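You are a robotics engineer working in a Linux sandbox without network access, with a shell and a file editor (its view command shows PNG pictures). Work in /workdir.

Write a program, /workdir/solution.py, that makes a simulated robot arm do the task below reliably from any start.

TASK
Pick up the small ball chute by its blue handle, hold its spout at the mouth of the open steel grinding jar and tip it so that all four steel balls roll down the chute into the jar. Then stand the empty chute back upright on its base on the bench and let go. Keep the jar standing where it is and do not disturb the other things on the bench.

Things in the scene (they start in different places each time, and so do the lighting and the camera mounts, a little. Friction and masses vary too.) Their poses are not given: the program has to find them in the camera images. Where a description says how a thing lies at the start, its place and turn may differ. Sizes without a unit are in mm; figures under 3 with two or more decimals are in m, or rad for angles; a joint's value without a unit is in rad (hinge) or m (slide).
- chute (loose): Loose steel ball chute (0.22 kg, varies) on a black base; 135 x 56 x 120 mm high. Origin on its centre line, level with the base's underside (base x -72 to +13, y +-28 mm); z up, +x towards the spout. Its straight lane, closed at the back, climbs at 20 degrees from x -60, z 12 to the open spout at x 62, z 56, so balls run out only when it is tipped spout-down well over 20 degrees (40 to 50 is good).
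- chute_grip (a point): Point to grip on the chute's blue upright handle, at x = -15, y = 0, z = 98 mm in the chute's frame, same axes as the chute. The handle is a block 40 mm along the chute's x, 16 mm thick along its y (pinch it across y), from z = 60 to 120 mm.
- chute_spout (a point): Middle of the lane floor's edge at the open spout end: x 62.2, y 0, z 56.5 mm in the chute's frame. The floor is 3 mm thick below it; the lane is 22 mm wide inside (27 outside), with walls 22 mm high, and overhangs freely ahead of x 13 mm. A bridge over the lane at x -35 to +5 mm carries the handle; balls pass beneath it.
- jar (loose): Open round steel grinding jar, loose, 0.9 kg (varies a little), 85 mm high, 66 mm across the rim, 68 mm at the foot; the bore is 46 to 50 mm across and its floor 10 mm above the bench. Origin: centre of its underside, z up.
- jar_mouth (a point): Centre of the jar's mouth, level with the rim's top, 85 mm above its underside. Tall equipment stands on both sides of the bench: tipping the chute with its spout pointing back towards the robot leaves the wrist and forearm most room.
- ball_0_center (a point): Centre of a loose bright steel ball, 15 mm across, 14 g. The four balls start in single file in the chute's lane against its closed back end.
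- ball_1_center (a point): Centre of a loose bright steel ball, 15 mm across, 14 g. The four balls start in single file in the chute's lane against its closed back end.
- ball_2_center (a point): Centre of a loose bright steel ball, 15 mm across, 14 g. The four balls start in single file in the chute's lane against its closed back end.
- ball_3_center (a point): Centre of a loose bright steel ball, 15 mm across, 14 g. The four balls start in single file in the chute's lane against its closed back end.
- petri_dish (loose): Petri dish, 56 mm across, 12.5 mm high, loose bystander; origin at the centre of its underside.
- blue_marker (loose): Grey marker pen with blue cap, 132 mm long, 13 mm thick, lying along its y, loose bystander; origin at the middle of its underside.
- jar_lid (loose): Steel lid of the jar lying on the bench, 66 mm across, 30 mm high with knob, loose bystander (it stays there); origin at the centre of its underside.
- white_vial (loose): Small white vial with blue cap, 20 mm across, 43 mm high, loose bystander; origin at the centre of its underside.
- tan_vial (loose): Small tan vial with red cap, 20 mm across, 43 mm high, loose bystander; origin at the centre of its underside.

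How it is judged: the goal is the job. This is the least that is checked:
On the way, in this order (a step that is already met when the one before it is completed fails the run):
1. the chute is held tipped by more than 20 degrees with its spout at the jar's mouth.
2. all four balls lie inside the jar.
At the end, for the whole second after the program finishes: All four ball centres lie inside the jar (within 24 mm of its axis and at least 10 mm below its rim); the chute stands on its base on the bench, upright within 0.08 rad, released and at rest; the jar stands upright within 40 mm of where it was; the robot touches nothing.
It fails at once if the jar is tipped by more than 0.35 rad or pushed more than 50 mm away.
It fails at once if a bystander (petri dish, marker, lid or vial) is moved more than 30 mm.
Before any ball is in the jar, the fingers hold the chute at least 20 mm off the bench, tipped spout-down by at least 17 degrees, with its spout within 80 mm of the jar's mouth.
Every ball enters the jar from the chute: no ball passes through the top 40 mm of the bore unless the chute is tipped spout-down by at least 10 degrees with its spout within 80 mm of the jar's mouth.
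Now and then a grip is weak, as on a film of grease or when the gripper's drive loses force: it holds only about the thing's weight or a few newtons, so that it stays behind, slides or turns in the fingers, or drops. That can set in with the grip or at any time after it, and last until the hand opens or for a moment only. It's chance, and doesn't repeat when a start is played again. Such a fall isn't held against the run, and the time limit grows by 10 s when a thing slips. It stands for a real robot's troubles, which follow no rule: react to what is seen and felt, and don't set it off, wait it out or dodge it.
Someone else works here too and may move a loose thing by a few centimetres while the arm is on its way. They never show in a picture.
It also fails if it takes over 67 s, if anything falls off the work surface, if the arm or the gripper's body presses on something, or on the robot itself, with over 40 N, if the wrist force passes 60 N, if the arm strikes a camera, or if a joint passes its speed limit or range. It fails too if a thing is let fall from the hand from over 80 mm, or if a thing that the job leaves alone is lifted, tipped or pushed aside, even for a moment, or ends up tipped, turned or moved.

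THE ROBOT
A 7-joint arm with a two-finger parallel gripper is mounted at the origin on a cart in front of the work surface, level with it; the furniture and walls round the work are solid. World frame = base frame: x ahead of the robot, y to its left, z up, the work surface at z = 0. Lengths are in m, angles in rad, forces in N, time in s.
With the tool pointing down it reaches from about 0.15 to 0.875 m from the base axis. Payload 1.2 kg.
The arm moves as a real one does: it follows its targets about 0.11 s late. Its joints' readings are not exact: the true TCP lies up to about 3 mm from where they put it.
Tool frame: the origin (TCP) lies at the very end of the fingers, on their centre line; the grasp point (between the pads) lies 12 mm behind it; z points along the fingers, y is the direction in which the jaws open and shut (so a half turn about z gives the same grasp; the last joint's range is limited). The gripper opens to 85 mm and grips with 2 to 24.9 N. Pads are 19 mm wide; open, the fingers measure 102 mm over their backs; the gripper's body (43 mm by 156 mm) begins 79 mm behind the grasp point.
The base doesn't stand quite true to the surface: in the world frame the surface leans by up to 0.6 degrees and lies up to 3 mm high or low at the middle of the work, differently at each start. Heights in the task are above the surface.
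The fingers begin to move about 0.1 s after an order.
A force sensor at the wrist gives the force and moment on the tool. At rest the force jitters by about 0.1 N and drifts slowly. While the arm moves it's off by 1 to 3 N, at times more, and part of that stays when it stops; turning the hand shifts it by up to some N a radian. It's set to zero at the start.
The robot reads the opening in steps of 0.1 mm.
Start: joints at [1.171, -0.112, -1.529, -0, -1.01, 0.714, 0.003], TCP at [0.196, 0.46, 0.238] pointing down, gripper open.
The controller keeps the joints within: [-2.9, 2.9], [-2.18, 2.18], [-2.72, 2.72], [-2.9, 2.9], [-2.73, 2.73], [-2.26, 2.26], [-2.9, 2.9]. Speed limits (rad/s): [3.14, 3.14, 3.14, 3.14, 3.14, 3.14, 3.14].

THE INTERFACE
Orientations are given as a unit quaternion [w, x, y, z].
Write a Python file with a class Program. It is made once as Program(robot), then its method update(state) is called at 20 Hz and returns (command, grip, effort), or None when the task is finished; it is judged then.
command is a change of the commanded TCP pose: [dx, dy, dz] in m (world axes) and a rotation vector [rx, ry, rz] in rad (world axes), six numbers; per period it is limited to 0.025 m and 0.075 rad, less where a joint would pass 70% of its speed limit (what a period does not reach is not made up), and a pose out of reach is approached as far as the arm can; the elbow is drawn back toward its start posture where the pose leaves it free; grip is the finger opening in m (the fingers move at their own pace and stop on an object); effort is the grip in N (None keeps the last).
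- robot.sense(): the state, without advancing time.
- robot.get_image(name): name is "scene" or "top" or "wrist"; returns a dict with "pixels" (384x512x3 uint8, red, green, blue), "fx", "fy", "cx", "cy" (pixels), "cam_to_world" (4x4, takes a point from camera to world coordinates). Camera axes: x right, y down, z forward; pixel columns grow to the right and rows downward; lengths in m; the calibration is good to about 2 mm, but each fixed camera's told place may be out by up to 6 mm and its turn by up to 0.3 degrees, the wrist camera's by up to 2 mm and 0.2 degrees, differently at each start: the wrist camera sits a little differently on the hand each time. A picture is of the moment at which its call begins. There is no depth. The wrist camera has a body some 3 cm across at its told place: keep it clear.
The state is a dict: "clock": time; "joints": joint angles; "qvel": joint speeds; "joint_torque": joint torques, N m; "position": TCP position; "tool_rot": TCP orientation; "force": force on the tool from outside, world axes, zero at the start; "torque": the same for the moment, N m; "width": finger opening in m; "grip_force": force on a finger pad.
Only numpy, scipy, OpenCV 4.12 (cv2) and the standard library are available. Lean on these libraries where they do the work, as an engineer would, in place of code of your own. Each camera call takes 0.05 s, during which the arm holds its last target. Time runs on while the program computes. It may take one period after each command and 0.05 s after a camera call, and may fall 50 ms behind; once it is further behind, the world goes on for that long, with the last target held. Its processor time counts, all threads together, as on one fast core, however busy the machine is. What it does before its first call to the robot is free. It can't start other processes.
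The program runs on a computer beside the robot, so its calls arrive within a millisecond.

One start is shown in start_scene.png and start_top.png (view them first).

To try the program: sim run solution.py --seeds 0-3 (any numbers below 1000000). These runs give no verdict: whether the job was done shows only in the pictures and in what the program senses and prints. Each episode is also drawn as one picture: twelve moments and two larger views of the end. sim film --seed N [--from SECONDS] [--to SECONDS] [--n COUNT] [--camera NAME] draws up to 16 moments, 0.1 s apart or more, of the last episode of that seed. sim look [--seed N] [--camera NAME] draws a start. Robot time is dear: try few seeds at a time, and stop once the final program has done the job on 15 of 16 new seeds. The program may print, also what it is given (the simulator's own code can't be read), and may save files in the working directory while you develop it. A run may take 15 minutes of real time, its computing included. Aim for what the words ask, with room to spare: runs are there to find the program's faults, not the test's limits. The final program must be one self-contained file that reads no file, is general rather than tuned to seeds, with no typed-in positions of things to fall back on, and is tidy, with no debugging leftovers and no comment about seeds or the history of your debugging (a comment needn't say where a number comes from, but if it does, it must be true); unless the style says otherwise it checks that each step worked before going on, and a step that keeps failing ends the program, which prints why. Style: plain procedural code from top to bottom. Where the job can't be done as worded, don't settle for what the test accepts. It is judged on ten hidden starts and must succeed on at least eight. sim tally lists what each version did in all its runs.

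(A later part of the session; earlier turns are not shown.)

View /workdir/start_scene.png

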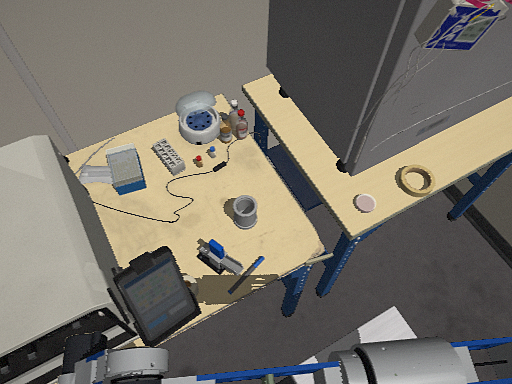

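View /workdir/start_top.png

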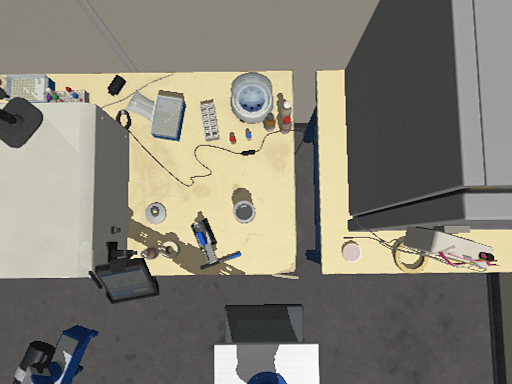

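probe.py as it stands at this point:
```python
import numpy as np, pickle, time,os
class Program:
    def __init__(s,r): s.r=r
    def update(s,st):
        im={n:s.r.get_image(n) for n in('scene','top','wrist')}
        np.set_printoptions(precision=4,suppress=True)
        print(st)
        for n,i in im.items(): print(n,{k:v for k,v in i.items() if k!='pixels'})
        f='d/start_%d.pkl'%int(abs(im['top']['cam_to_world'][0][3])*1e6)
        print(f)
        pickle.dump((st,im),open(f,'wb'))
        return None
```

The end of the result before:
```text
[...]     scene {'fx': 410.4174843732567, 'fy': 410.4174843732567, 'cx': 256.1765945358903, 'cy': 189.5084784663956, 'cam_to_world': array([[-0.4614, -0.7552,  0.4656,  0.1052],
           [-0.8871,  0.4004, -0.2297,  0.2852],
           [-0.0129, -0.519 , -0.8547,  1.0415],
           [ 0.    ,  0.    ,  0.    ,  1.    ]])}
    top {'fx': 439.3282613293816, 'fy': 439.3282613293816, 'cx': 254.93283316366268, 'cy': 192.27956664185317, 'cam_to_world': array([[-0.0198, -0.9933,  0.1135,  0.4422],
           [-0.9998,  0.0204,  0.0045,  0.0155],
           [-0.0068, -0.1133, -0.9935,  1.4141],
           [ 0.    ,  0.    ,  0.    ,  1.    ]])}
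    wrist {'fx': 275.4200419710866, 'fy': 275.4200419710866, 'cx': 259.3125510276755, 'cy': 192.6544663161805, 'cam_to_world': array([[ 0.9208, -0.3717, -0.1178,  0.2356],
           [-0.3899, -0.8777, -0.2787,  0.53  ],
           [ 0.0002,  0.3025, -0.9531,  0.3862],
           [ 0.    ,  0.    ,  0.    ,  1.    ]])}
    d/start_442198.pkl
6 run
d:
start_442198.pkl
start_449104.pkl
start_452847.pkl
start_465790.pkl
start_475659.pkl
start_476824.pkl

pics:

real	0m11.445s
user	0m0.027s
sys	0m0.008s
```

```bash
cd /workdir; cat > v.py <<'E'
import pickle,glob,cv2,numpy as np
T=[];S=[]
for f in sorted(glob.glob('d/start_*.pkl')):
    st,im=pickle.load(open(f,'rb'))
    T.append(cv2.resize(im['top']['pixels'][130:310,100:320,::-1],None,fx=3,fy=3,interpolation=cv2.INTER_CUBIC))
    S.append(cv2.resize(im['scene']['pixels'][140:320,120:340,::-1],None,fx=3,fy=3,interpolation=cv2.INTER_CUBIC))
for n,L in(('T',T),('S',S)):
    cv2.imwrite(f'd/{n}.png',np.vstack([np.hstack(L[:3]),np.hstack(L[3:6])]))
cv2.imwrite('d/W.png',im['wrist']['pixels'][:,:,::-1])
E
python3 v.py; ls pics; sim film --seed 0 --n 2; ls pics
```

View /workdir/d/T.png

View /workdir/d/S.png

View /workdir/d/W.png

```text
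picture: /workdir/pics/part_0_0.png
part_0_0.png
```

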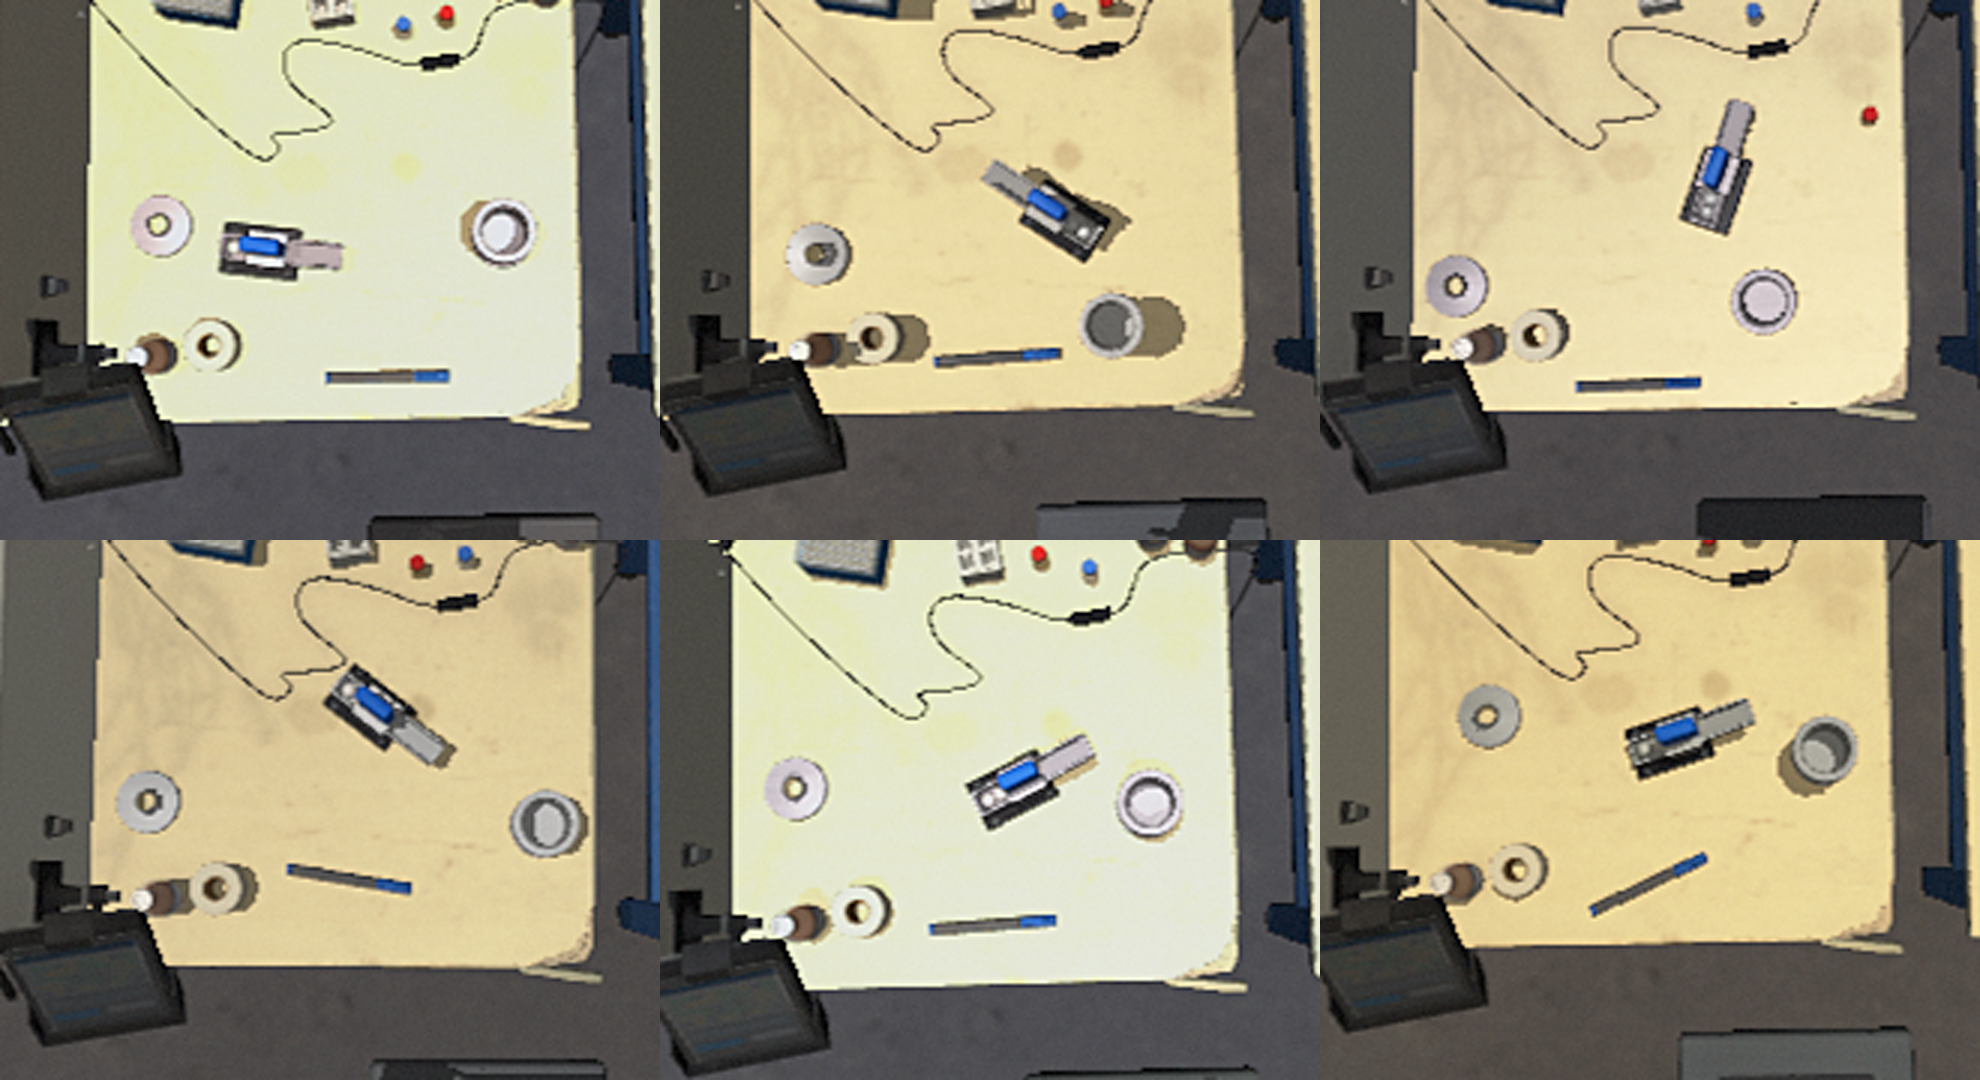

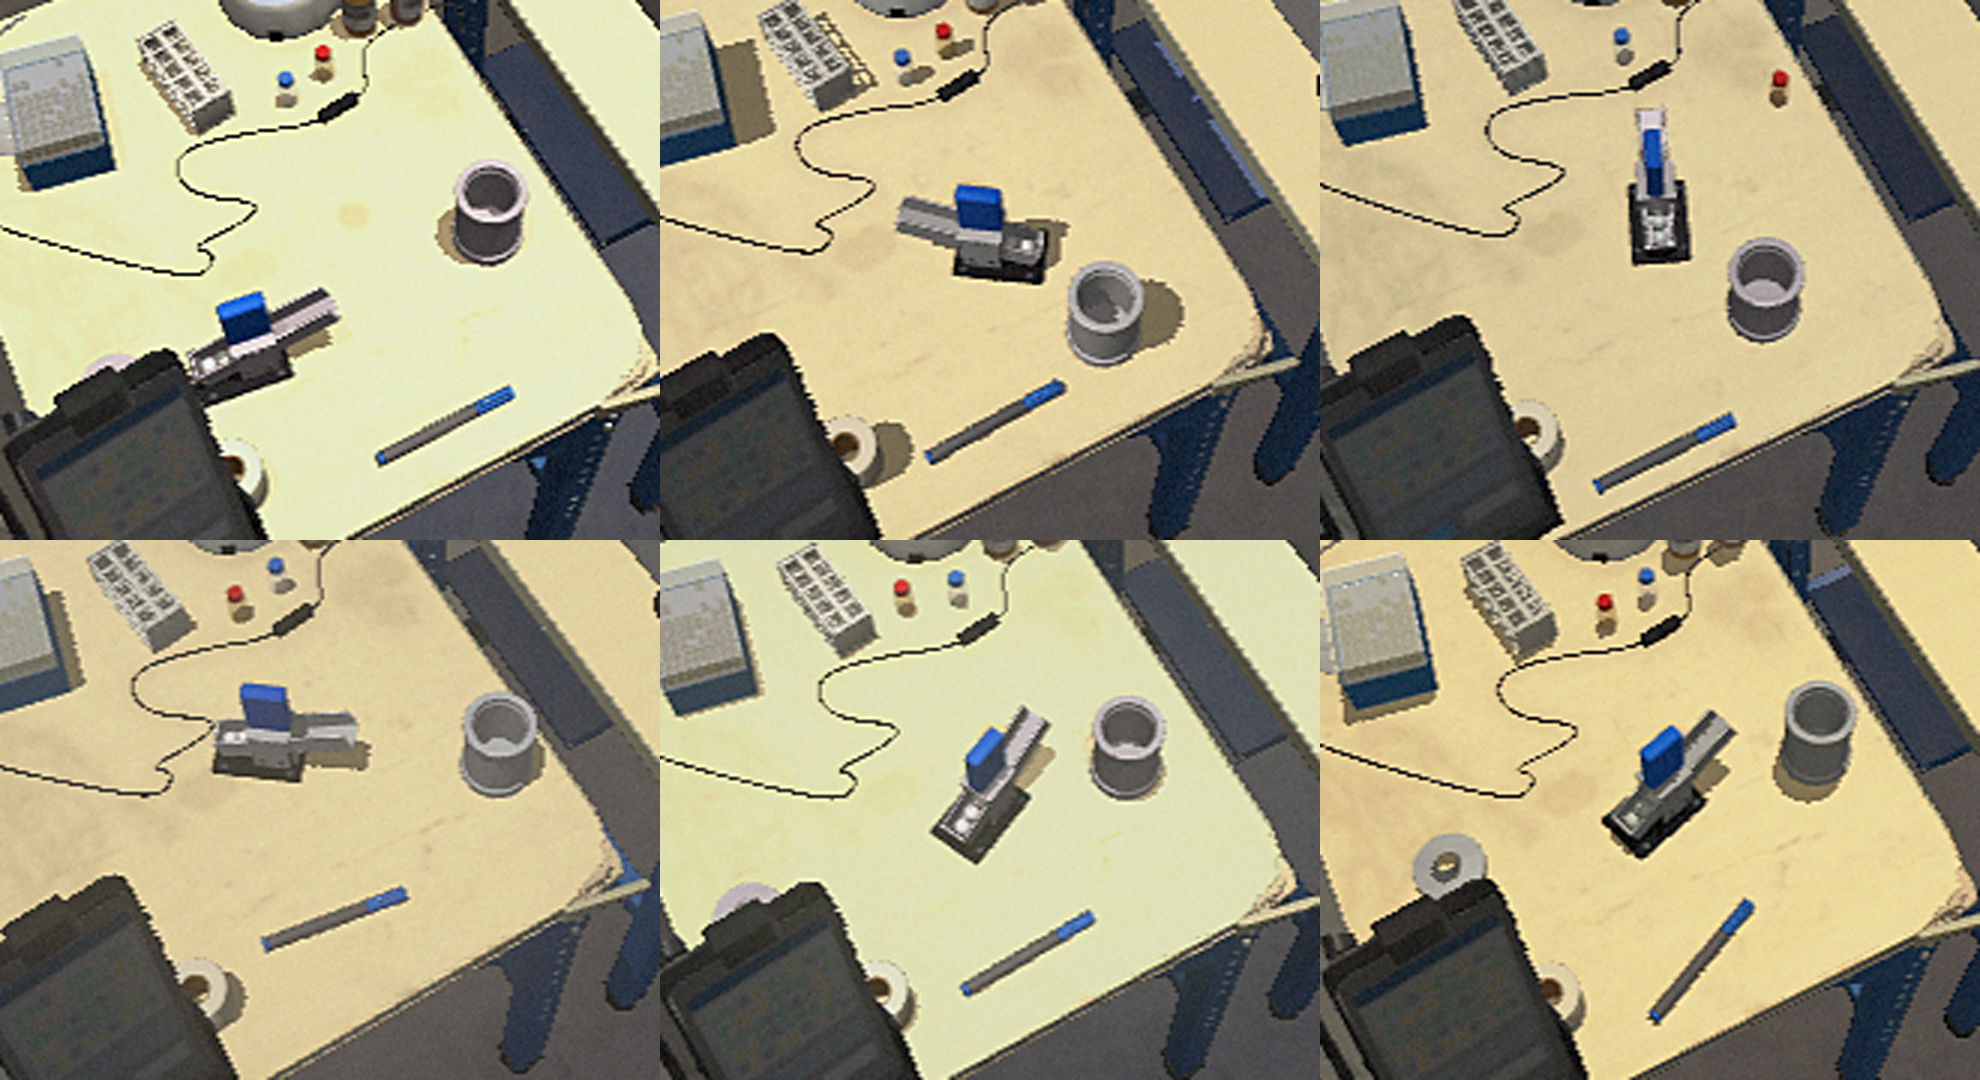

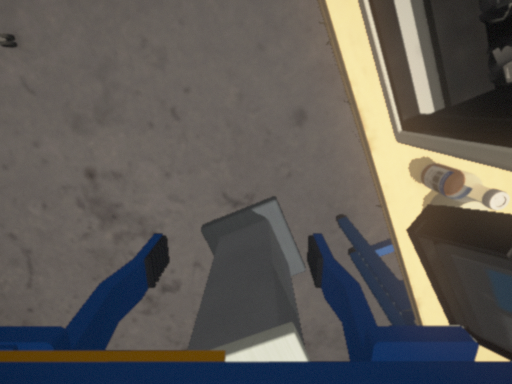

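View /workdir/pics/part_0_0.png

```bash
cd /workdir; sim look --seed 0 --camera xyz; sim film --seed 0 --n 2 --camera xyz; sim look --seed 7; ls pics; cat > v.py <<'E'
import pickle,glob,cv2,numpy as np
from scipy.spatial.transform import Rotation as R
np.set_printoptions(precision=4,suppress=True)
for f in sorted(glob.glob('d/start_*.pkl')):
    st,im=pickle.load(open(f,'rb'))
    T=np.eye(4);T[:3,:3]=R.from_quat(st['tool_rot'],scalar_first=True).as_matrix();T[:3,3]=st['position']
    print(np.linalg.inv(T)@im['wrist']['cam_to_world'])
print(T,f)
cv2.imwrite('d/A.png',np.hstack([cv2.resize(im[n]['pixels'][:,:,::-1],None,fx=2,fy=2,interpolation=cv2.INTER_CUBIC) for n in('top','scene')]))
E
python3 v.py
```

View /workdir/d/A.png

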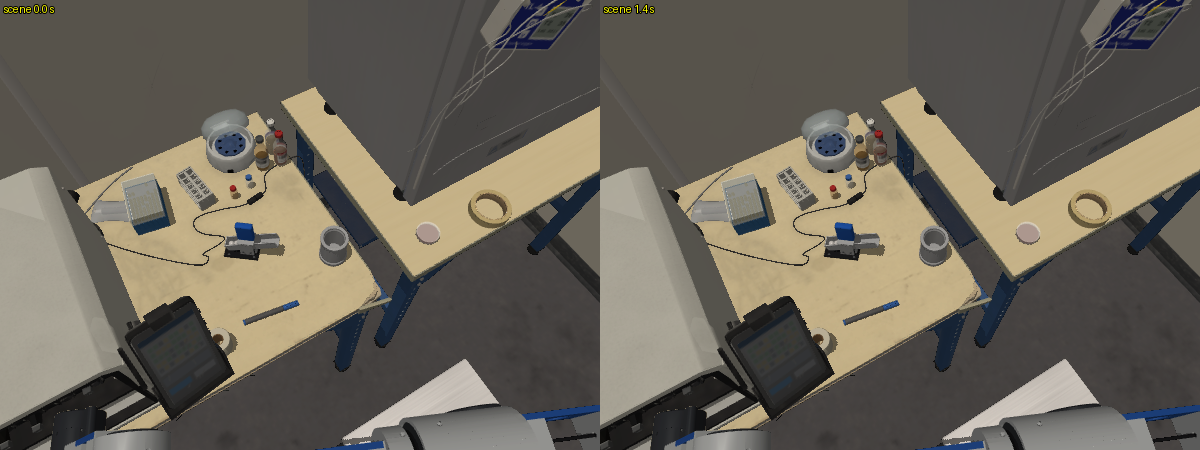

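```text
picture: /workdir/pics/look_2.png
look_2.png
part_0_0.png
[[ 0.0003  0.9552  0.2961 -0.0803]
 [-1.      0.0004 -0.0002 -0.0107]
 [-0.0003 -0.2961  0.9552 -0.1506]
 [ 0.      0.      0.      1.    ]]
[[ 0.0003  0.9552  0.2961 -0.0803]
 [-1.      0.0004 -0.0001 -0.0106]
 [-0.0002 -0.2961  0.9552 -0.1506]
 [ 0.      0.      0.      1.    ]]
[[ 0.0003  0.9552  0.2959 -0.0803]
 [-1.      0.0003 -0.0001 -0.0106]
 [-0.0002 -0.2959  0.9552 -0.1506]
 [ 0.      0.      0.      1.    ]]
[[ 0.0003  0.9552  0.296  -0.0803]
 [-1.      0.0004 -0.0001 -0.0106]
 [-0.0002 -0.296   0.9552 -0.1506]
 [ 0.      0.      0.      1.    ]]
[[ 0.0003  0.9551  0.2962 -0.0803]
 [-1.      0.0004 -0.0001 -0.0107]
 [-0.0002 -0.2962  0.9551 -0.1506]
 [ 0.      0.      0.      1.    ]]
[[ 0.0003  0.9552  0.296  -0.0803]
 [-1.      0.0004 -0.0001 -0.0107]
 [-0.0002 -0.296   0.9552 -0.1506]
 [ 0.      0.      0.      1.    ]]
[[-0.3895 -0.921  -0.0028  0.194 ]
 [-0.921   0.3895 -0.0064  0.4592]
 [ 0.007   0.0001 -1.      0.2362]
 [ 0.      0.      0.      1.    ]] d/start_476824.pkl
refused: cameras: scene, top, wrist
refused: cameras: scene, top, wrist
```

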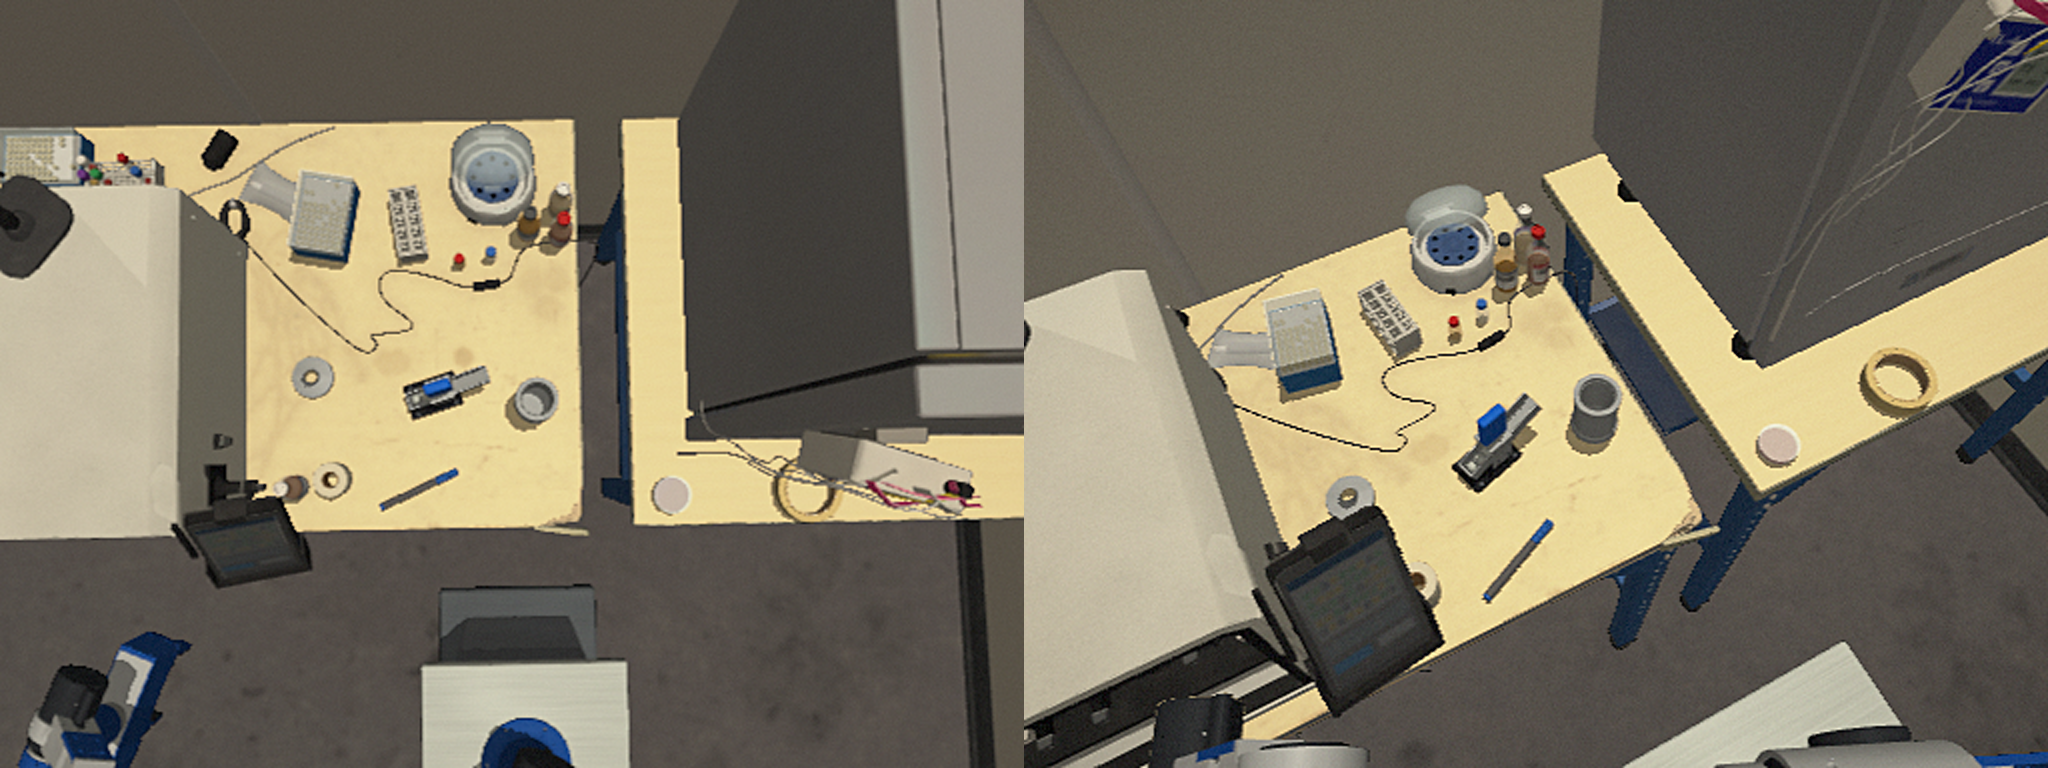

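```bash
cd /workdir; cat > v.py <<'E'
import pickle,glob,cv2,numpy as np
np.set_printoptions(precision=3,suppress=True)
st,im=pickle.load(open('d/start_476824.pkl','rb'))
def ray(i,u,v):
    T=np.array(i['cam_to_world']);d=T[:3,:3]@[(u/2-i['cx'])/i['fx'],(v/2-i['cy'])/i['fy'],1];return T[:3,3],d/np.linalg.norm(d)
def tri(a,b):
    o,d=ray(im['top'],*a);p,e=ray(im['scene'],*b);t=np.linalg.lstsq(np.c_[d,-e],p-o,rcond=None)[0];return o+d*t[0],p+e*t[1]
for a,b in zip([(185,510),(283,497),(311,568),(215,586),(180,190),(563,220),(335,178)],[(243,570),(355,507),(420,642),(312,714),(120,271),(514,233),(290,292)]):print(tri(a,b))
for a in[(688,438),(680,120),(583,525),(574,120),(247,400),(330,480),(290,490),(672,495),(490,225),(410,262),(320,262),(370,350),(486,286)]:
    o,d=ray(im['top'],*a);print(a,o-d*o[2]/d[2])
E
python3 v.py; sed -i 's/^        print(st)//; s/^        for n,i in im.*//' probe.py; sim run probe.py --seeds 6-17 | grep d/
```

```text
(array([0.413, 0.404, 0.356]), array([0.411, 0.399, 0.354]))
(array([0.425, 0.292, 0.345]), array([0.425, 0.292, 0.345]))
(array([0.324, 0.29 , 0.208]), array([0.323, 0.288, 0.208]))
(array([0.307, 0.41 , 0.23 ]), array([0.304, 0.403, 0.228]))
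(array([0.801, 0.423, 0.329]), array([0.801, 0.422, 0.329]))
(array([ 0.81 , -0.062,  0.123]), array([ 0.81 , -0.062,  0.123]))
(array([0.886, 0.276, 0.099]), array([0.878, 0.26 , 0.093]))
(688, 438) [ 0.489 -0.26   0.   ]
(680, 120) [ 1.004 -0.264  0.   ]
(583, 525) [ 0.356 -0.09   0.   ]
(574, 120) [ 1.007 -0.092  0.   ]
(247, 400) [0.562 0.436 0.   ]
(330, 480) [0.434 0.306 0.   ]
(290, 490) [0.419 0.368 0.   ]
(672, 495) [ 0.4   -0.231  0.   ]
(490, 225) [0.836 0.047 0.   ]
(410, 262) [0.778 0.176 0.   ]
(320, 262) [0.781 0.32  0.   ]
(370, 350) [0.638 0.241 0.   ]
(486, 286) [0.737 0.055 0.   ]
    d/start_459819.pkl
    d/start_460152.pkl
    d/start_445702.pkl
    d/start_449031.pkl
    d/start_464200.pkl
    d/start_437465.pkl
    d/start_437209.pkl
    d/start_473799.pkl
    d/start_435279.pkl
    d/start_442960.pkl
    d/start_441560.pkl
    d/start_459533.pkl
```

```bash
cd /workdir; cat > probe2.py <<'E'
import numpy as np, pickle, cv2
from scipy.spatial.transform import Rotation as R
def down(yaw,tilt=0): # camera side points along yaw
    return R.from_euler('ZY',[yaw,tilt])*R.from_matrix(np.diag([-1.,1,-1]))
class Program:
    def __init__(s,r): s.r=r; s.g=s.run(); s.log=[]; s.ims=[]
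    def update(s,st):
        s.st=st; s.log.append(st)
        c=next(s.g,None)
        if c is None: pickle.dump((s.log,s.ims),open('d/probe2.pkl','wb'))
        return c
    def move(s,p,r,T,hold=8):
        p0=s.st['position'];r0=R.from_quat(s.st['tool_rot'],scalar_first=True)
        d=np.r_[np.array(p)-p0,(r*r0.inv()).as_rotvec()]
        u=(1-np.cos(np.linspace(0,np.pi,int(T*20)+1)))/2
        for k in np.diff(u): yield d*k,s.w,24.9
        for k in range(hold): yield d*0,s.w,24.9
        print(round(s.st['clock'],2),s.st['position']-p,(r.inv()*R.from_quat(s.st['tool_rot'],scalar_first=True)).as_rotvec(),s.st['joints'],s.st['force'])
    def snap(s): s.ims.append((s.st,{n:s.r.get_image(n) for n in('scene','top','wrist')}))
    def run(s):
        np.set_printoptions(precision=4,suppress=True,linewidth=200)
        s.w=0.085
        s.snap()
        yield from s.move([.18,.31,.3],down(1.05),1.2)
        yield from s.move([.35,.12,.3],down(.3),1.5)
        yield from s.move([.55,.12,.2],down(0),1.5);s.snap()
        yield from s.move([.55,-.02,.17],down(0),1.5);s.snap()
        yield from s.move([.56,.14,.17],down(-1.25),1.5);s.snap()
        yield from s.move([.62,.03,.2],down(-2.6),2);s.snap()
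        s.w=0.016
        yield from s.move([.6,.01,.2],down(-2.6,.4),1.5);s.snap()
        yield from s.move([.6,.01,.2],down(-2.6,.8),1.5);s.snap()
        yield from s.move([.5,.01,.2],down(-2.6,.8),1.5);s.snap()
        yield from s.move([.55,.1,.2],down(-2.6,0),1.5)
        yield from s.move([.55,.1,.2],down(0,0.3),3)
        yield from s.move([.55,.1,.2],down(2.6,0.3),3);s.snap()
E
sim run probe2.py --seeds 1; cat > v.py <<'E'
import pickle,glob,cv2,numpy as np
T=[]
for f in sorted(glob.glob('d/start_*.pkl')):
    st,im=pickle.load(open(f,'rb'))
    T.append(cv2.resize(im['top']['pixels'][120:290,115:315,::-1],None,fx=1.6,fy=1.6,interpolation=cv2.INTER_CUBIC))
cv2.imwrite(f'd/T.png',np.vstack([np.hstack(T[i:i+6]) for i in(0,6,12)]))
log,ims=pickle.load(open('d/probe2.pkl','rb'))
cv2.imwrite('d/A.png',np.vstack([np.hstack([i[n]['pixels'][:,:,::-1] for s,i in ims[k:k+4]]) for k in(1,5) for n in('wrist','scene','top')]))
E
python3 v.py
```

View /workdir/d/A.png

View /workdir/d/T.png

```text
seed 1: ran (28.65 s)
  peaks (forces smoothed over 0.04 s; joint_speed as a share of its limit): {'wrist_N': 0.78, 'joint_speed': 0.51}
  printed:
    1.75 [0.0016 0.0007 0.0022] [ 0.0002 -0.006   0.0021] [ 1.0464 -0.454  -1.6562 -0.0002 -1.1887  0.7447 -0.0016] [ 0.0677 -0.1033 -0.0957]
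    3.65 [ 0.0003 -0.0005 -0.    ] [ 0.     -0.0007  0.0028] [ 0.333  -0.4242 -1.6416 -0.     -1.1783  0.7453  0.0358] [-1.8349 -0.0379 -0.3107]
    5.55 [-0.0003  0.0014  0.0003] [ 0.0002 -0.     -0.0031] [ 0.2203  0.0508 -1.4532 -0.0002 -0.9323  0.7053  0.2172] [-2.4317 -0.025   0.111 ]
    7.6 [ 0.0004 -0.0007  0.0001] [-0.0007 -0.0009  0.0008] [-0.0355  0.0287 -1.5326  0.0007 -0.9262  0.6532 -0.0347] [-2.8206  0.1079  0.0971]
    9.65 [-0.0007  0.001  -0.0009] [ 0.0013  0.0007 -0.0001] [ 0.2493  0.0955 -1.4685  0.0006 -0.903   0.6759  1.4992] [-3.6703  2.669   0.192 ]
    12.2 [ 0.0006 -0.0021  0.0007] [-0.001  -0.0007  0.0023] [ 0.0482  0.1959 -1.3042 -0.0012 -0.88    0.7616  2.6504] [-1.2868  4.7925 -0.0317]
    14.25 [0.0001 0.0007 0.    ] [-0.0002  0.0005 -0.0027] [-0.1481 -0.1297 -1.6932  0.2624 -0.8376  0.4346  2.4105] [-2.0116  4.4434  0.4238]
    16.3 [ 0.0002 -0.0008  0.0003] [-0.0016  0.0005  0.0013] [-0.3885 -0.3241 -2.0271  0.7365 -0.7813  0.2445  1.9531] [-3.053   3.7932  0.4317]
    18.35 [-0.0004  0.     -0.0004] [ 0.0008 -0.0006  0.001 ] [-0.5311 -0.6215 -2.2183  0.7415 -0.9275  0.2752  1.9154] [-2.6621  3.5918  0.4789]
    20.4 [-0.0009  0.0022  0.0001] [ 0.0026 -0.0008 -0.0019] [ 0.1852  0.0454 -1.4561  0.0022 -0.9526  0.6892  2.7835] [-1.3831  4.8707 -0.2734]
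    23.8 [ 0.0013 -0.0012  0.0001] [-0.0017  0.0005 -0.0012] [ 0.1463  0.2978 -1.1955  0.0482 -0.9786  0.9666  0.1563] [-1.7528 -0.0118  0.2546]
    27.2 [-0.0005  0.0001 -0.    ] [-0.0006 -0.0001  0.0008] [ 0.3518 -0.1379 -1.6738 -0.2355 -0.8985  0.5204 -2.2333] [0.5122 3.5474 0.1996]
seed 1 drawn, picture: /workdir/pics/film_19_1.png
1 run
```

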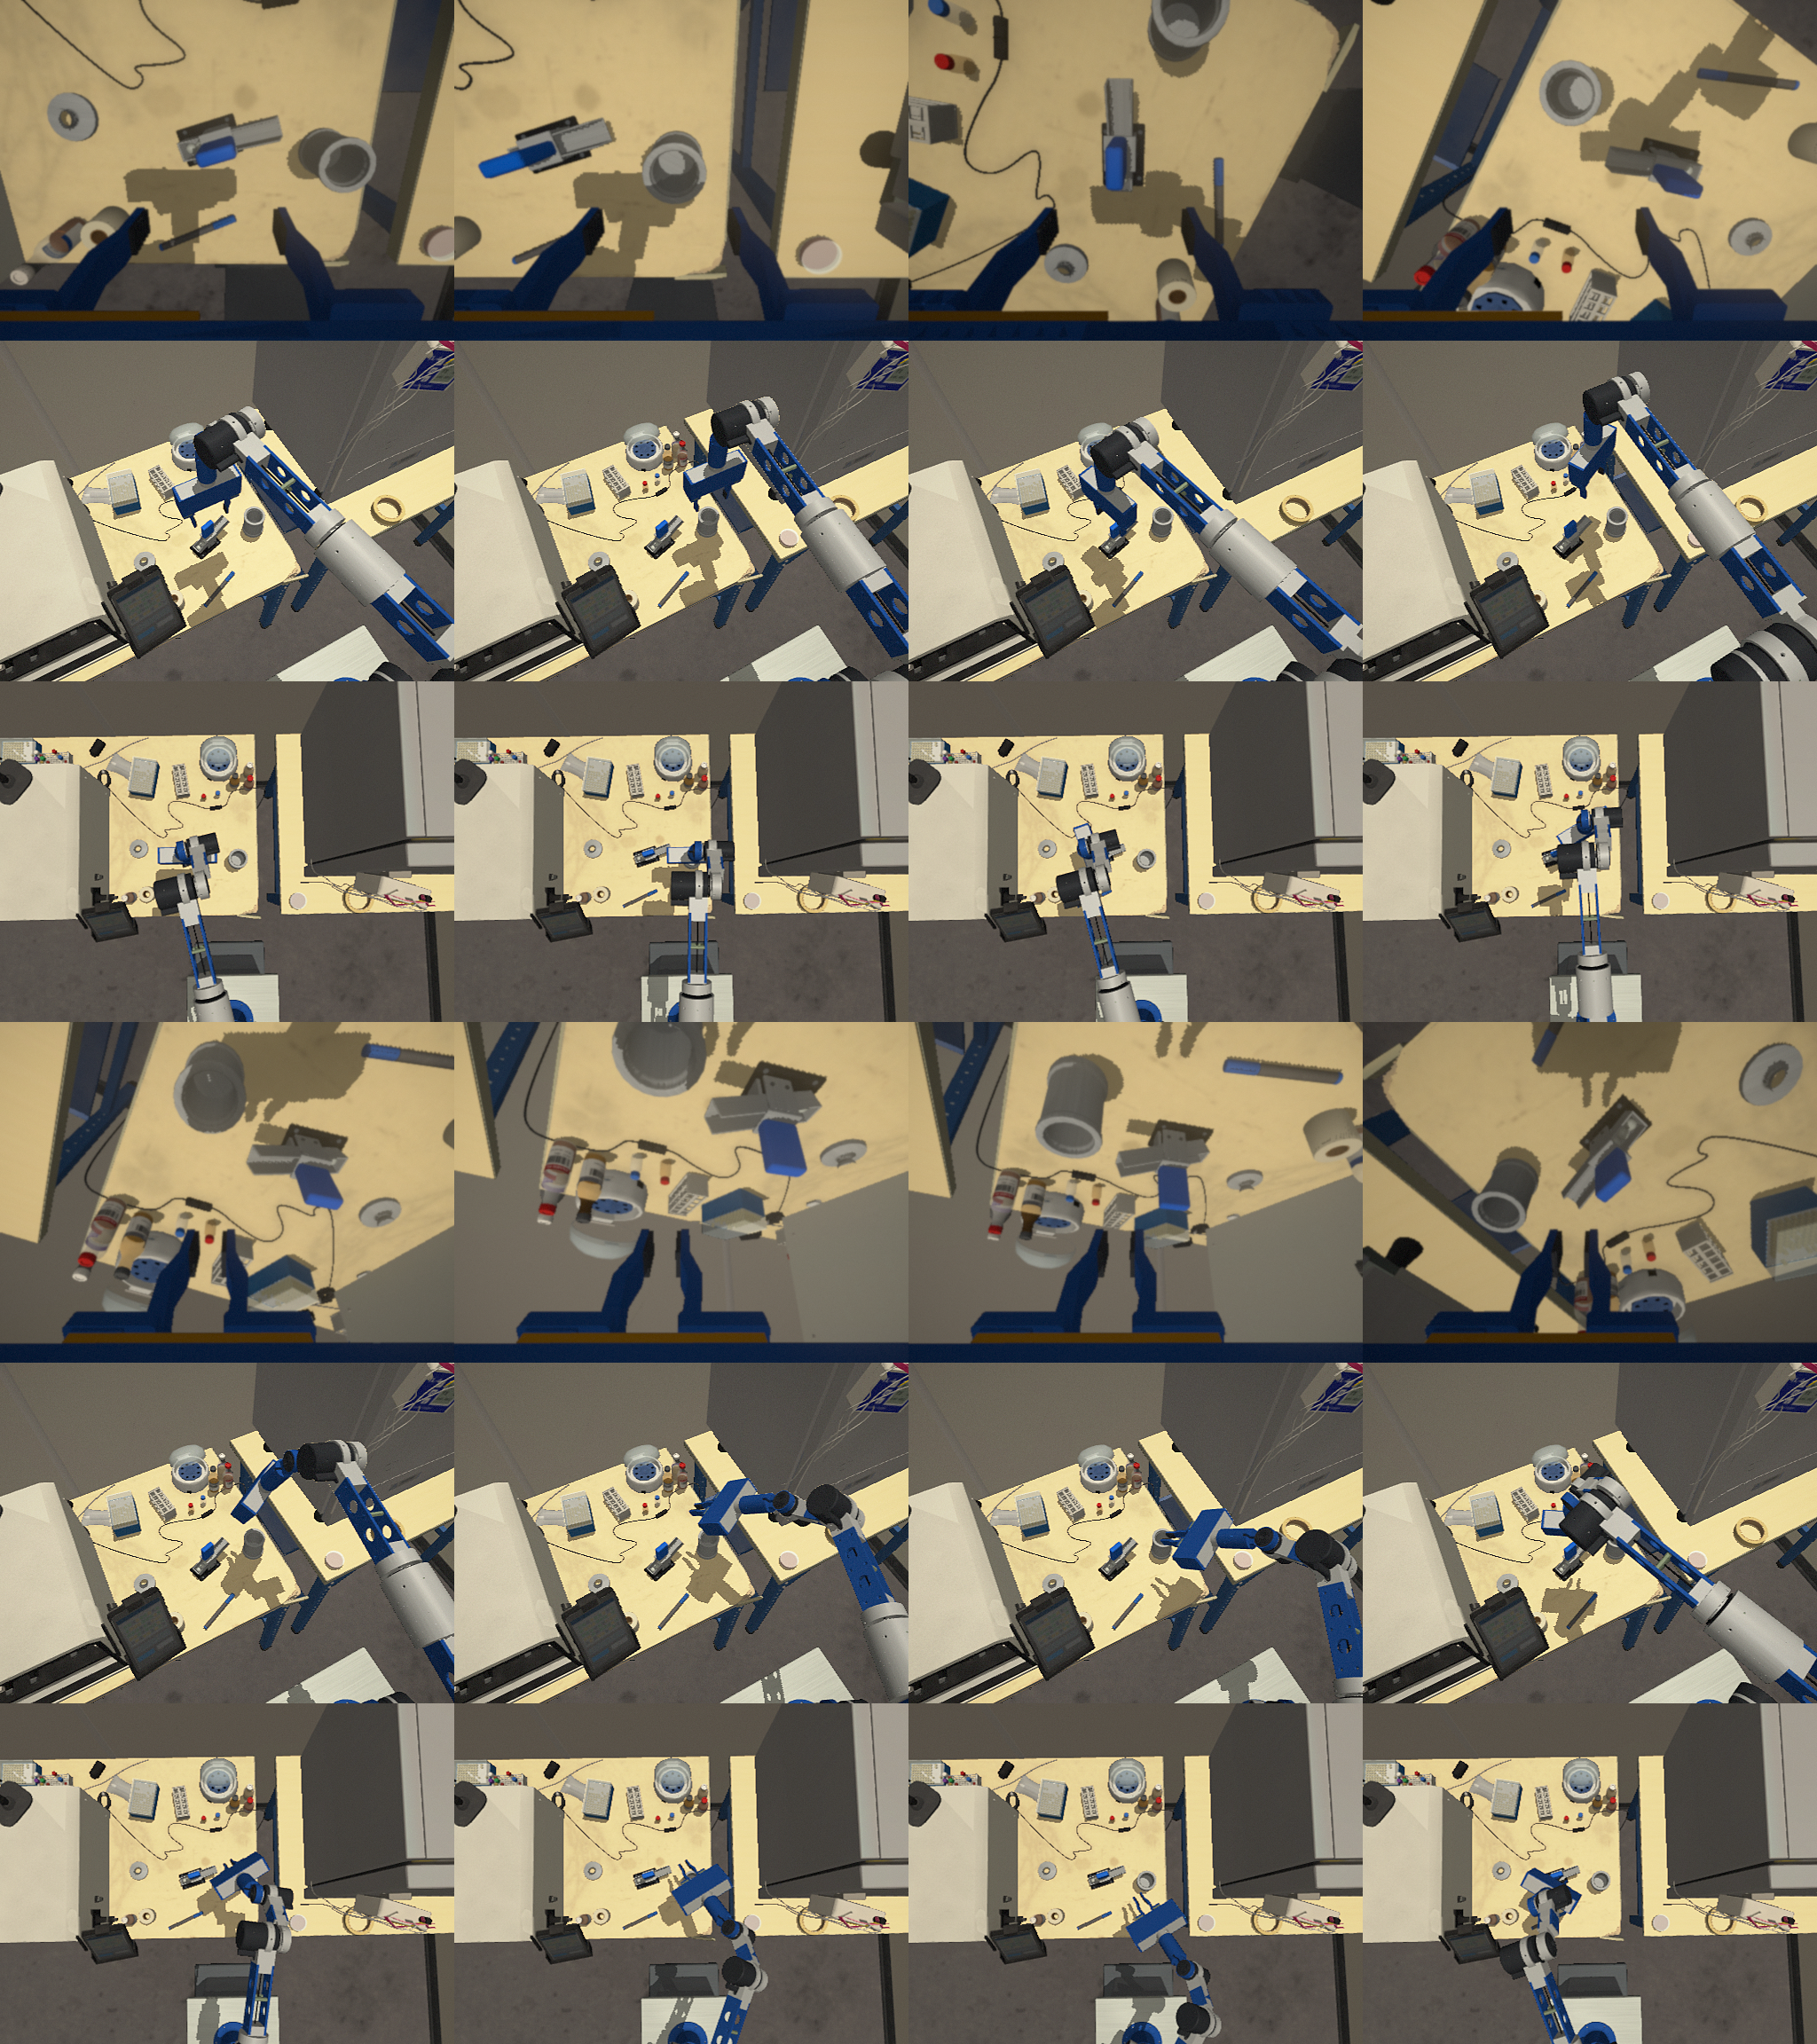

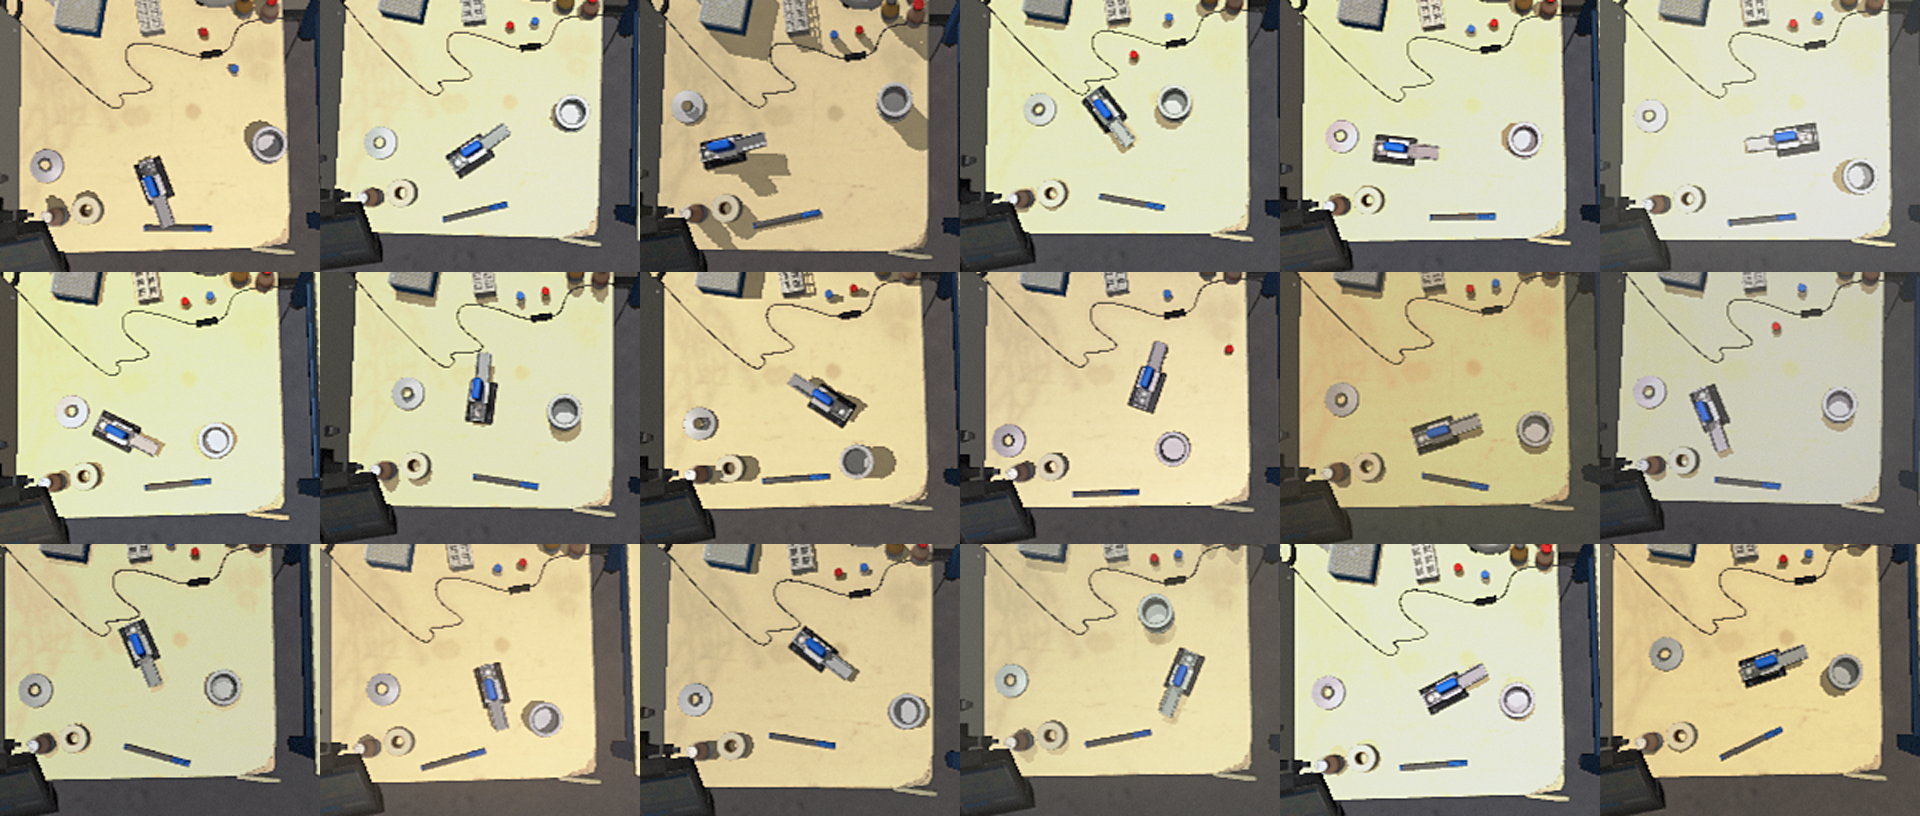

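```bash
cd /workdir; cat > kin.py <<'E'
import pickle,numpy as np,itertools
from scipy.spatial.transform import Rotation as R
np.set_printoptions(precision=4,suppress=True,linewidth=200)
log,ims=pickle.load(open('d/probe2.pkl','rb'))
Q=np.array([s['joints'] for s in log]);P=np.array([s['position'] for s in log]);O=R.from_quat([s['tool_rot'] for s in log],scalar_first=True)
def rots(Q,sg):
    r=R.identity();o=[]
    for i,a in enumerate('zyyzyyz'):
        r=r*R.from_euler(a,Q[:,i]*sg[i]);o.append(r)
    return o
best=min((((e:=rots(Q,sg)[-1].inv()*O)*e.mean().inv()).magnitude().max(),sg) for sg in itertools.product((1,-1),repeat=7));print(best)
sg=best[1];rs=rots(Q,sg)
A=np.stack([np.tile([0,0,1.],(len(Q),1))]+[rs[i].apply([0,0,1]) for i in(1,2,4,5)]+[rs[i].apply([1,0,0]) for i in(0,1,2,4)]+[rs[i].apply([0,1,0]) for i in(0,4)],-1)
x=np.linalg.lstsq(A.reshape(-1,A.shape[-1]),P.ravel(),rcond=None)[0];print(x,abs(A@x-P).max())
for s,_ in ims:
    k=[i for i,l in enumerate(log) if l['clock']==s['clock']][0]
    print(np.cumsum(A[k,:,:5]*x[:5],1).T[1:].ravel())
for s in log[::8]: print(round(s['clock'],2),s['force'],s['torque'],s['width'])
E
python3 kin.py
```

```text
(np.float64(7.492412560173013e-16), (1, 1, -1, 1, -1, 1, 1))
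[ 0.2065  0.3672  0.4583  0.1343  0.3012 -0.      0.     -0.     -0.      0.0017 -0.0032] 8.881784197001252e-16
[-0.0153 -0.0365  0.5716  0.1598  0.3816  0.6397  0.1934  0.4617  0.5374  0.1926  0.4598  0.2362]
[0.0182 0.0041 0.5732 0.4645 0.104  0.6038 0.5494 0.123  0.5016 0.5494 0.1229 0.2003]
[ 0.0105 -0.0004  0.5735  0.4686 -0.0166  0.5778  0.5502 -0.0194  0.4713  0.5504 -0.0192  0.1701]
[0.0339 0.0086 0.572  0.4781 0.1217 0.5751 0.5593 0.1425 0.4703 0.5589 0.1425 0.1691]
[0.0714 0.0034 0.5667 0.528  0.0254 0.5991 0.6206 0.0298 0.5019 0.6205 0.0294 0.2006]
[-0.047   0.007   0.5706  0.4063 -0.0606  0.5739  0.4997 -0.0484  0.4782  0.6003  0.0121  0.2008]
[-0.1082  0.0443  0.5546  0.3122 -0.1278  0.4941  0.4152 -0.1013  0.4122  0.6007  0.0097  0.2024]
[-0.1843  0.1083  0.505   0.2107 -0.1238  0.4931  0.3151 -0.1009  0.4118  0.5     0.0106  0.2018]
[-0.0474 -0.0174  0.5702  0.3826  0.1405  0.5862  0.4728  0.1475  0.487   0.549   0.1014  0.1992]
0.0 [0. 0. 0.] [ 0.0021 -0.0047  0.0014] 0.08458800000000001
0.55 [0.4068 1.1237 0.2147] [ 0.0206 -0.005   0.0008] 0.08458800000000001
0.95 [ 0.1161  0.3097 -0.035 ] [-0.0021 -0.0049 -0.0062] 0.08458800000000001
1.35 [-0.2268 -0.4458  0.2551] [-0.0293  0.0037  0.0016] 0.08458800000000001
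1.75 [ 0.0677 -0.1033 -0.0957] [-0.0034 -0.0172 -0.0016] 0.08458800000000001
2.15 [-0.3448  1.1198 -0.3891] [ 0.0103  0.0199 -0.0034] 0.08458800000000001
2.55 [-1.0412  0.0146 -0.4456] [-0.0179  0.0142  0.0002] 0.08458800000000001
2.95 [-2.2925 -1.1816  0.2926] [-0.0446 -0.0191  0.0003] 0.08458800000000001
3.35 [-2.2729 -0.5557 -0.0657] [-0.0205  0.0017 -0.0035] 0.08458800000000001
3.75 [-1.5178  0.0734 -0.3437] [-0.0003 -0.0129 -0.0037] 0.08458800000000001
4.15 [-2.0357 -0.4234  0.4886] [-0.0024  0.0206  0.0064] 0.08458800000000001
4.55 [-1.1425  0.1511  0.7025] [-0.0033 -0.0044  0.0034] 0.08458800000000001
4.95 [-2.7328 -0.5815 -0.4333] [-0.0055 -0.0151  0.0108] 0.08458800000000001
5.35 [-2.6908 -0.0906  0.1259] [-0.0047  0.0091  0.0114] 0.08458800000000001
5.9 [-3.0473  0.4924 -0.0555] [0.012  0.0149 0.014 ] 0.08458800000000001
6.3 [-2.3843  0.2475 -0.3486] [0.0059 0.0008 0.0082] 0.08458800000000001
6.7 [-3.6392 -1.1135  0.3712] [-0.0078  0.0121  0.0188] 0.08458800000000001
7.1 [-2.972   0.2721  0.1394] [0.0058 0.0079 0.0183] 0.08458800000000001
7.5 [-2.9247  0.0875  0.2315] [-0.0006  0.0059  0.0129] 0.08458800000000001
8.05 [-3.3965  0.3667 -0.4002] [-0.0184  0.0085  0.0153] 0.08458800000000001
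8.45 [-2.7433  0.7196 -0.2636] [-0.0082  0.0047  0.0282] 0.08458800000000001
8.85 [-3.5895  1.3861  0.2093] [0.0134 0.0092 0.0509] 0.08458800000000001
9.25 [-3.553   3.0149  0.1347] [0.0215 0.0153 0.0624] 0.08458800000000001
9.65 [-3.6703  2.669   0.192 ] [0.006  0.0188 0.0603] 0.08458800000000001
10.2 [-3.5895  3.2485  0.3125] [0.0134 0.0108 0.0679] 0.08458800000000001
10.6 [-2.4748  3.8569 -0.4193] [0.0116 0.0131 0.0698] 0.08458800000000001
11.0 [-2.7131  3.6489  0.0949] [0.0138 0.0131 0.0856] 0.08458800000000001
11.4 [-1.6172  4.4332 -0.6803] [ 0.0205 -0.0005  0.0886] 0.08458800000000001
11.8 [-1.4683  4.6595 -0.1246] [0.0097 0.0027 0.0811] 0.08458800000000001
12.2 [-1.2868  4.7925 -0.0317] [0.0255 0.0053 0.0815] 0.08458800000000001
12.75 [-2.3149  4.1289  0.3247] [-0.0094  0.0491  0.086 ] 0.051300000000000005
13.15 [-1.7549  4.8799  0.6855] [-0.0339  0.063   0.0789] 0.016188
13.55 [-1.7862  4.5405  0.367 ] [-0.1     0.1327  0.086 ] 0.015960000000000002
13.95 [-2.2542  4.4627  0.0322] [-0.1101  0.154   0.0845] 0.015960000000000002
14.5 [-2.2283  4.5803  0.0514] [-0.1124  0.1485  0.0829] 0.015960000000000002
14.9 [-2.2354  4.2487  0.3791] [-0.1323  0.1619  0.0855] 0.015960000000000002
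15.3 [-2.7127  4.3689  0.0629] [-0.1695  0.2193  0.0782] 0.015960000000000002
15.7 [-3.1269  2.8767 -0.2085] [-0.2523  0.2621  0.0416] 0.015960000000000002
16.1 [-3.0598  3.5326  0.5321] [-0.2075  0.2582  0.0608] 0.015960000000000002
16.65 [-2.8604  3.8339  0.4805] [-0.2137  0.2565  0.0616] 0.015960000000000002
17.05 [-2.4983  3.9405  0.3995] [-0.2134  0.2548  0.0644] 0.015960000000000002
17.45 [-2.8094  4.0458  0.7191] [-0.211   0.2665  0.0739] 0.015960000000000002
17.85 [-2.4253  4.0091  0.4181] [-0.2162  0.2758  0.0743] 0.015960000000000002
18.25 [-2.652   3.6113  0.5144] [-0.211   0.262   0.0655] 0.015960000000000002
18.8 [-2.462   3.6047  0.4402] [-0.2121  0.2558  0.0569] 0.015960000000000002
19.2 [-2.6634  3.6193  0.4349] [-0.146   0.1848  0.0766] 0.015960000000000002
19.6 [-1.9026  4.2985  0.8844] [-0.0442  0.075   0.0906] 0.015960000000000002
20.0 [-1.3572  4.9563 -0.1467] [0.033  0.0071 0.0784] 0.015960000000000002
20.4 [-1.3831  4.8707 -0.2734] [0.0203 0.0073 0.0819] 0.015960000000000002
20.8 [-1.4843  4.3204  0.0371] [0.0086 0.0044 0.0818] 0.015960000000000002
21.2 [-2.2771  4.9001 -0.5904] [-0.0119 -0.0045  0.0749] 0.015960000000000002
21.6 [-3.7663  3.3724  0.2881] [-0.0292 -0.0209  0.0755] 0.015960000000000002
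22.0 [-3.5513  2.6914  0.2625] [-0.0406 -0.063   0.0596] 0.015960000000000002
22.4 [-3.5617  1.6026  0.3715] [-0.0405 -0.1026  0.043 ] 0.015960000000000002
22.8 [-3.0025  0.7504  0.4821] [-0.0308 -0.1297  0.0212] 0.015960000000000002
23.2 [-1.4153  0.2403  0.2925] [-0.0073 -0.1401  0.0117] 0.015960000000000002
23.6 [-1.8921  0.1224  0.3458] [-0.0027 -0.1432  0.0068] 0.015960000000000002
24.0 [-1.7228  0.4887  0.2596] [-0.0017 -0.1443  0.0046] 0.015960000000000002
24.4 [-1.6007 -0.0853 -0.1168] [ 0.0227 -0.1425  0.0021] 0.015960000000000002
24.8 [-0.5236  0.0857 -0.0547] [ 0.0676 -0.1228  0.0025] 0.015960000000000002
25.2 [0.5488 0.4369 0.4347] [ 0.1094 -0.0764 -0.0073] 0.015960000000000002
25.6 [0.8823 1.3282 0.2396] [0.1347 0.0013 0.0061] 0.015960000000000002
26.0 [0.8577 2.8228 0.6205] [0.1208 0.0447 0.0372] 0.015960000000000002
26.4 [ 0.4375  3.1442 -0.1386] [0.0891 0.1033 0.0362] 0.015960000000000002
26.8 [0.3459 3.4526 0.5844] [0.0696 0.1067 0.0502] 0.015960000000000002
27.2 [0.5122 3.5474 0.1996] [0.067  0.1134 0.0466] 0.015960000000000002
```

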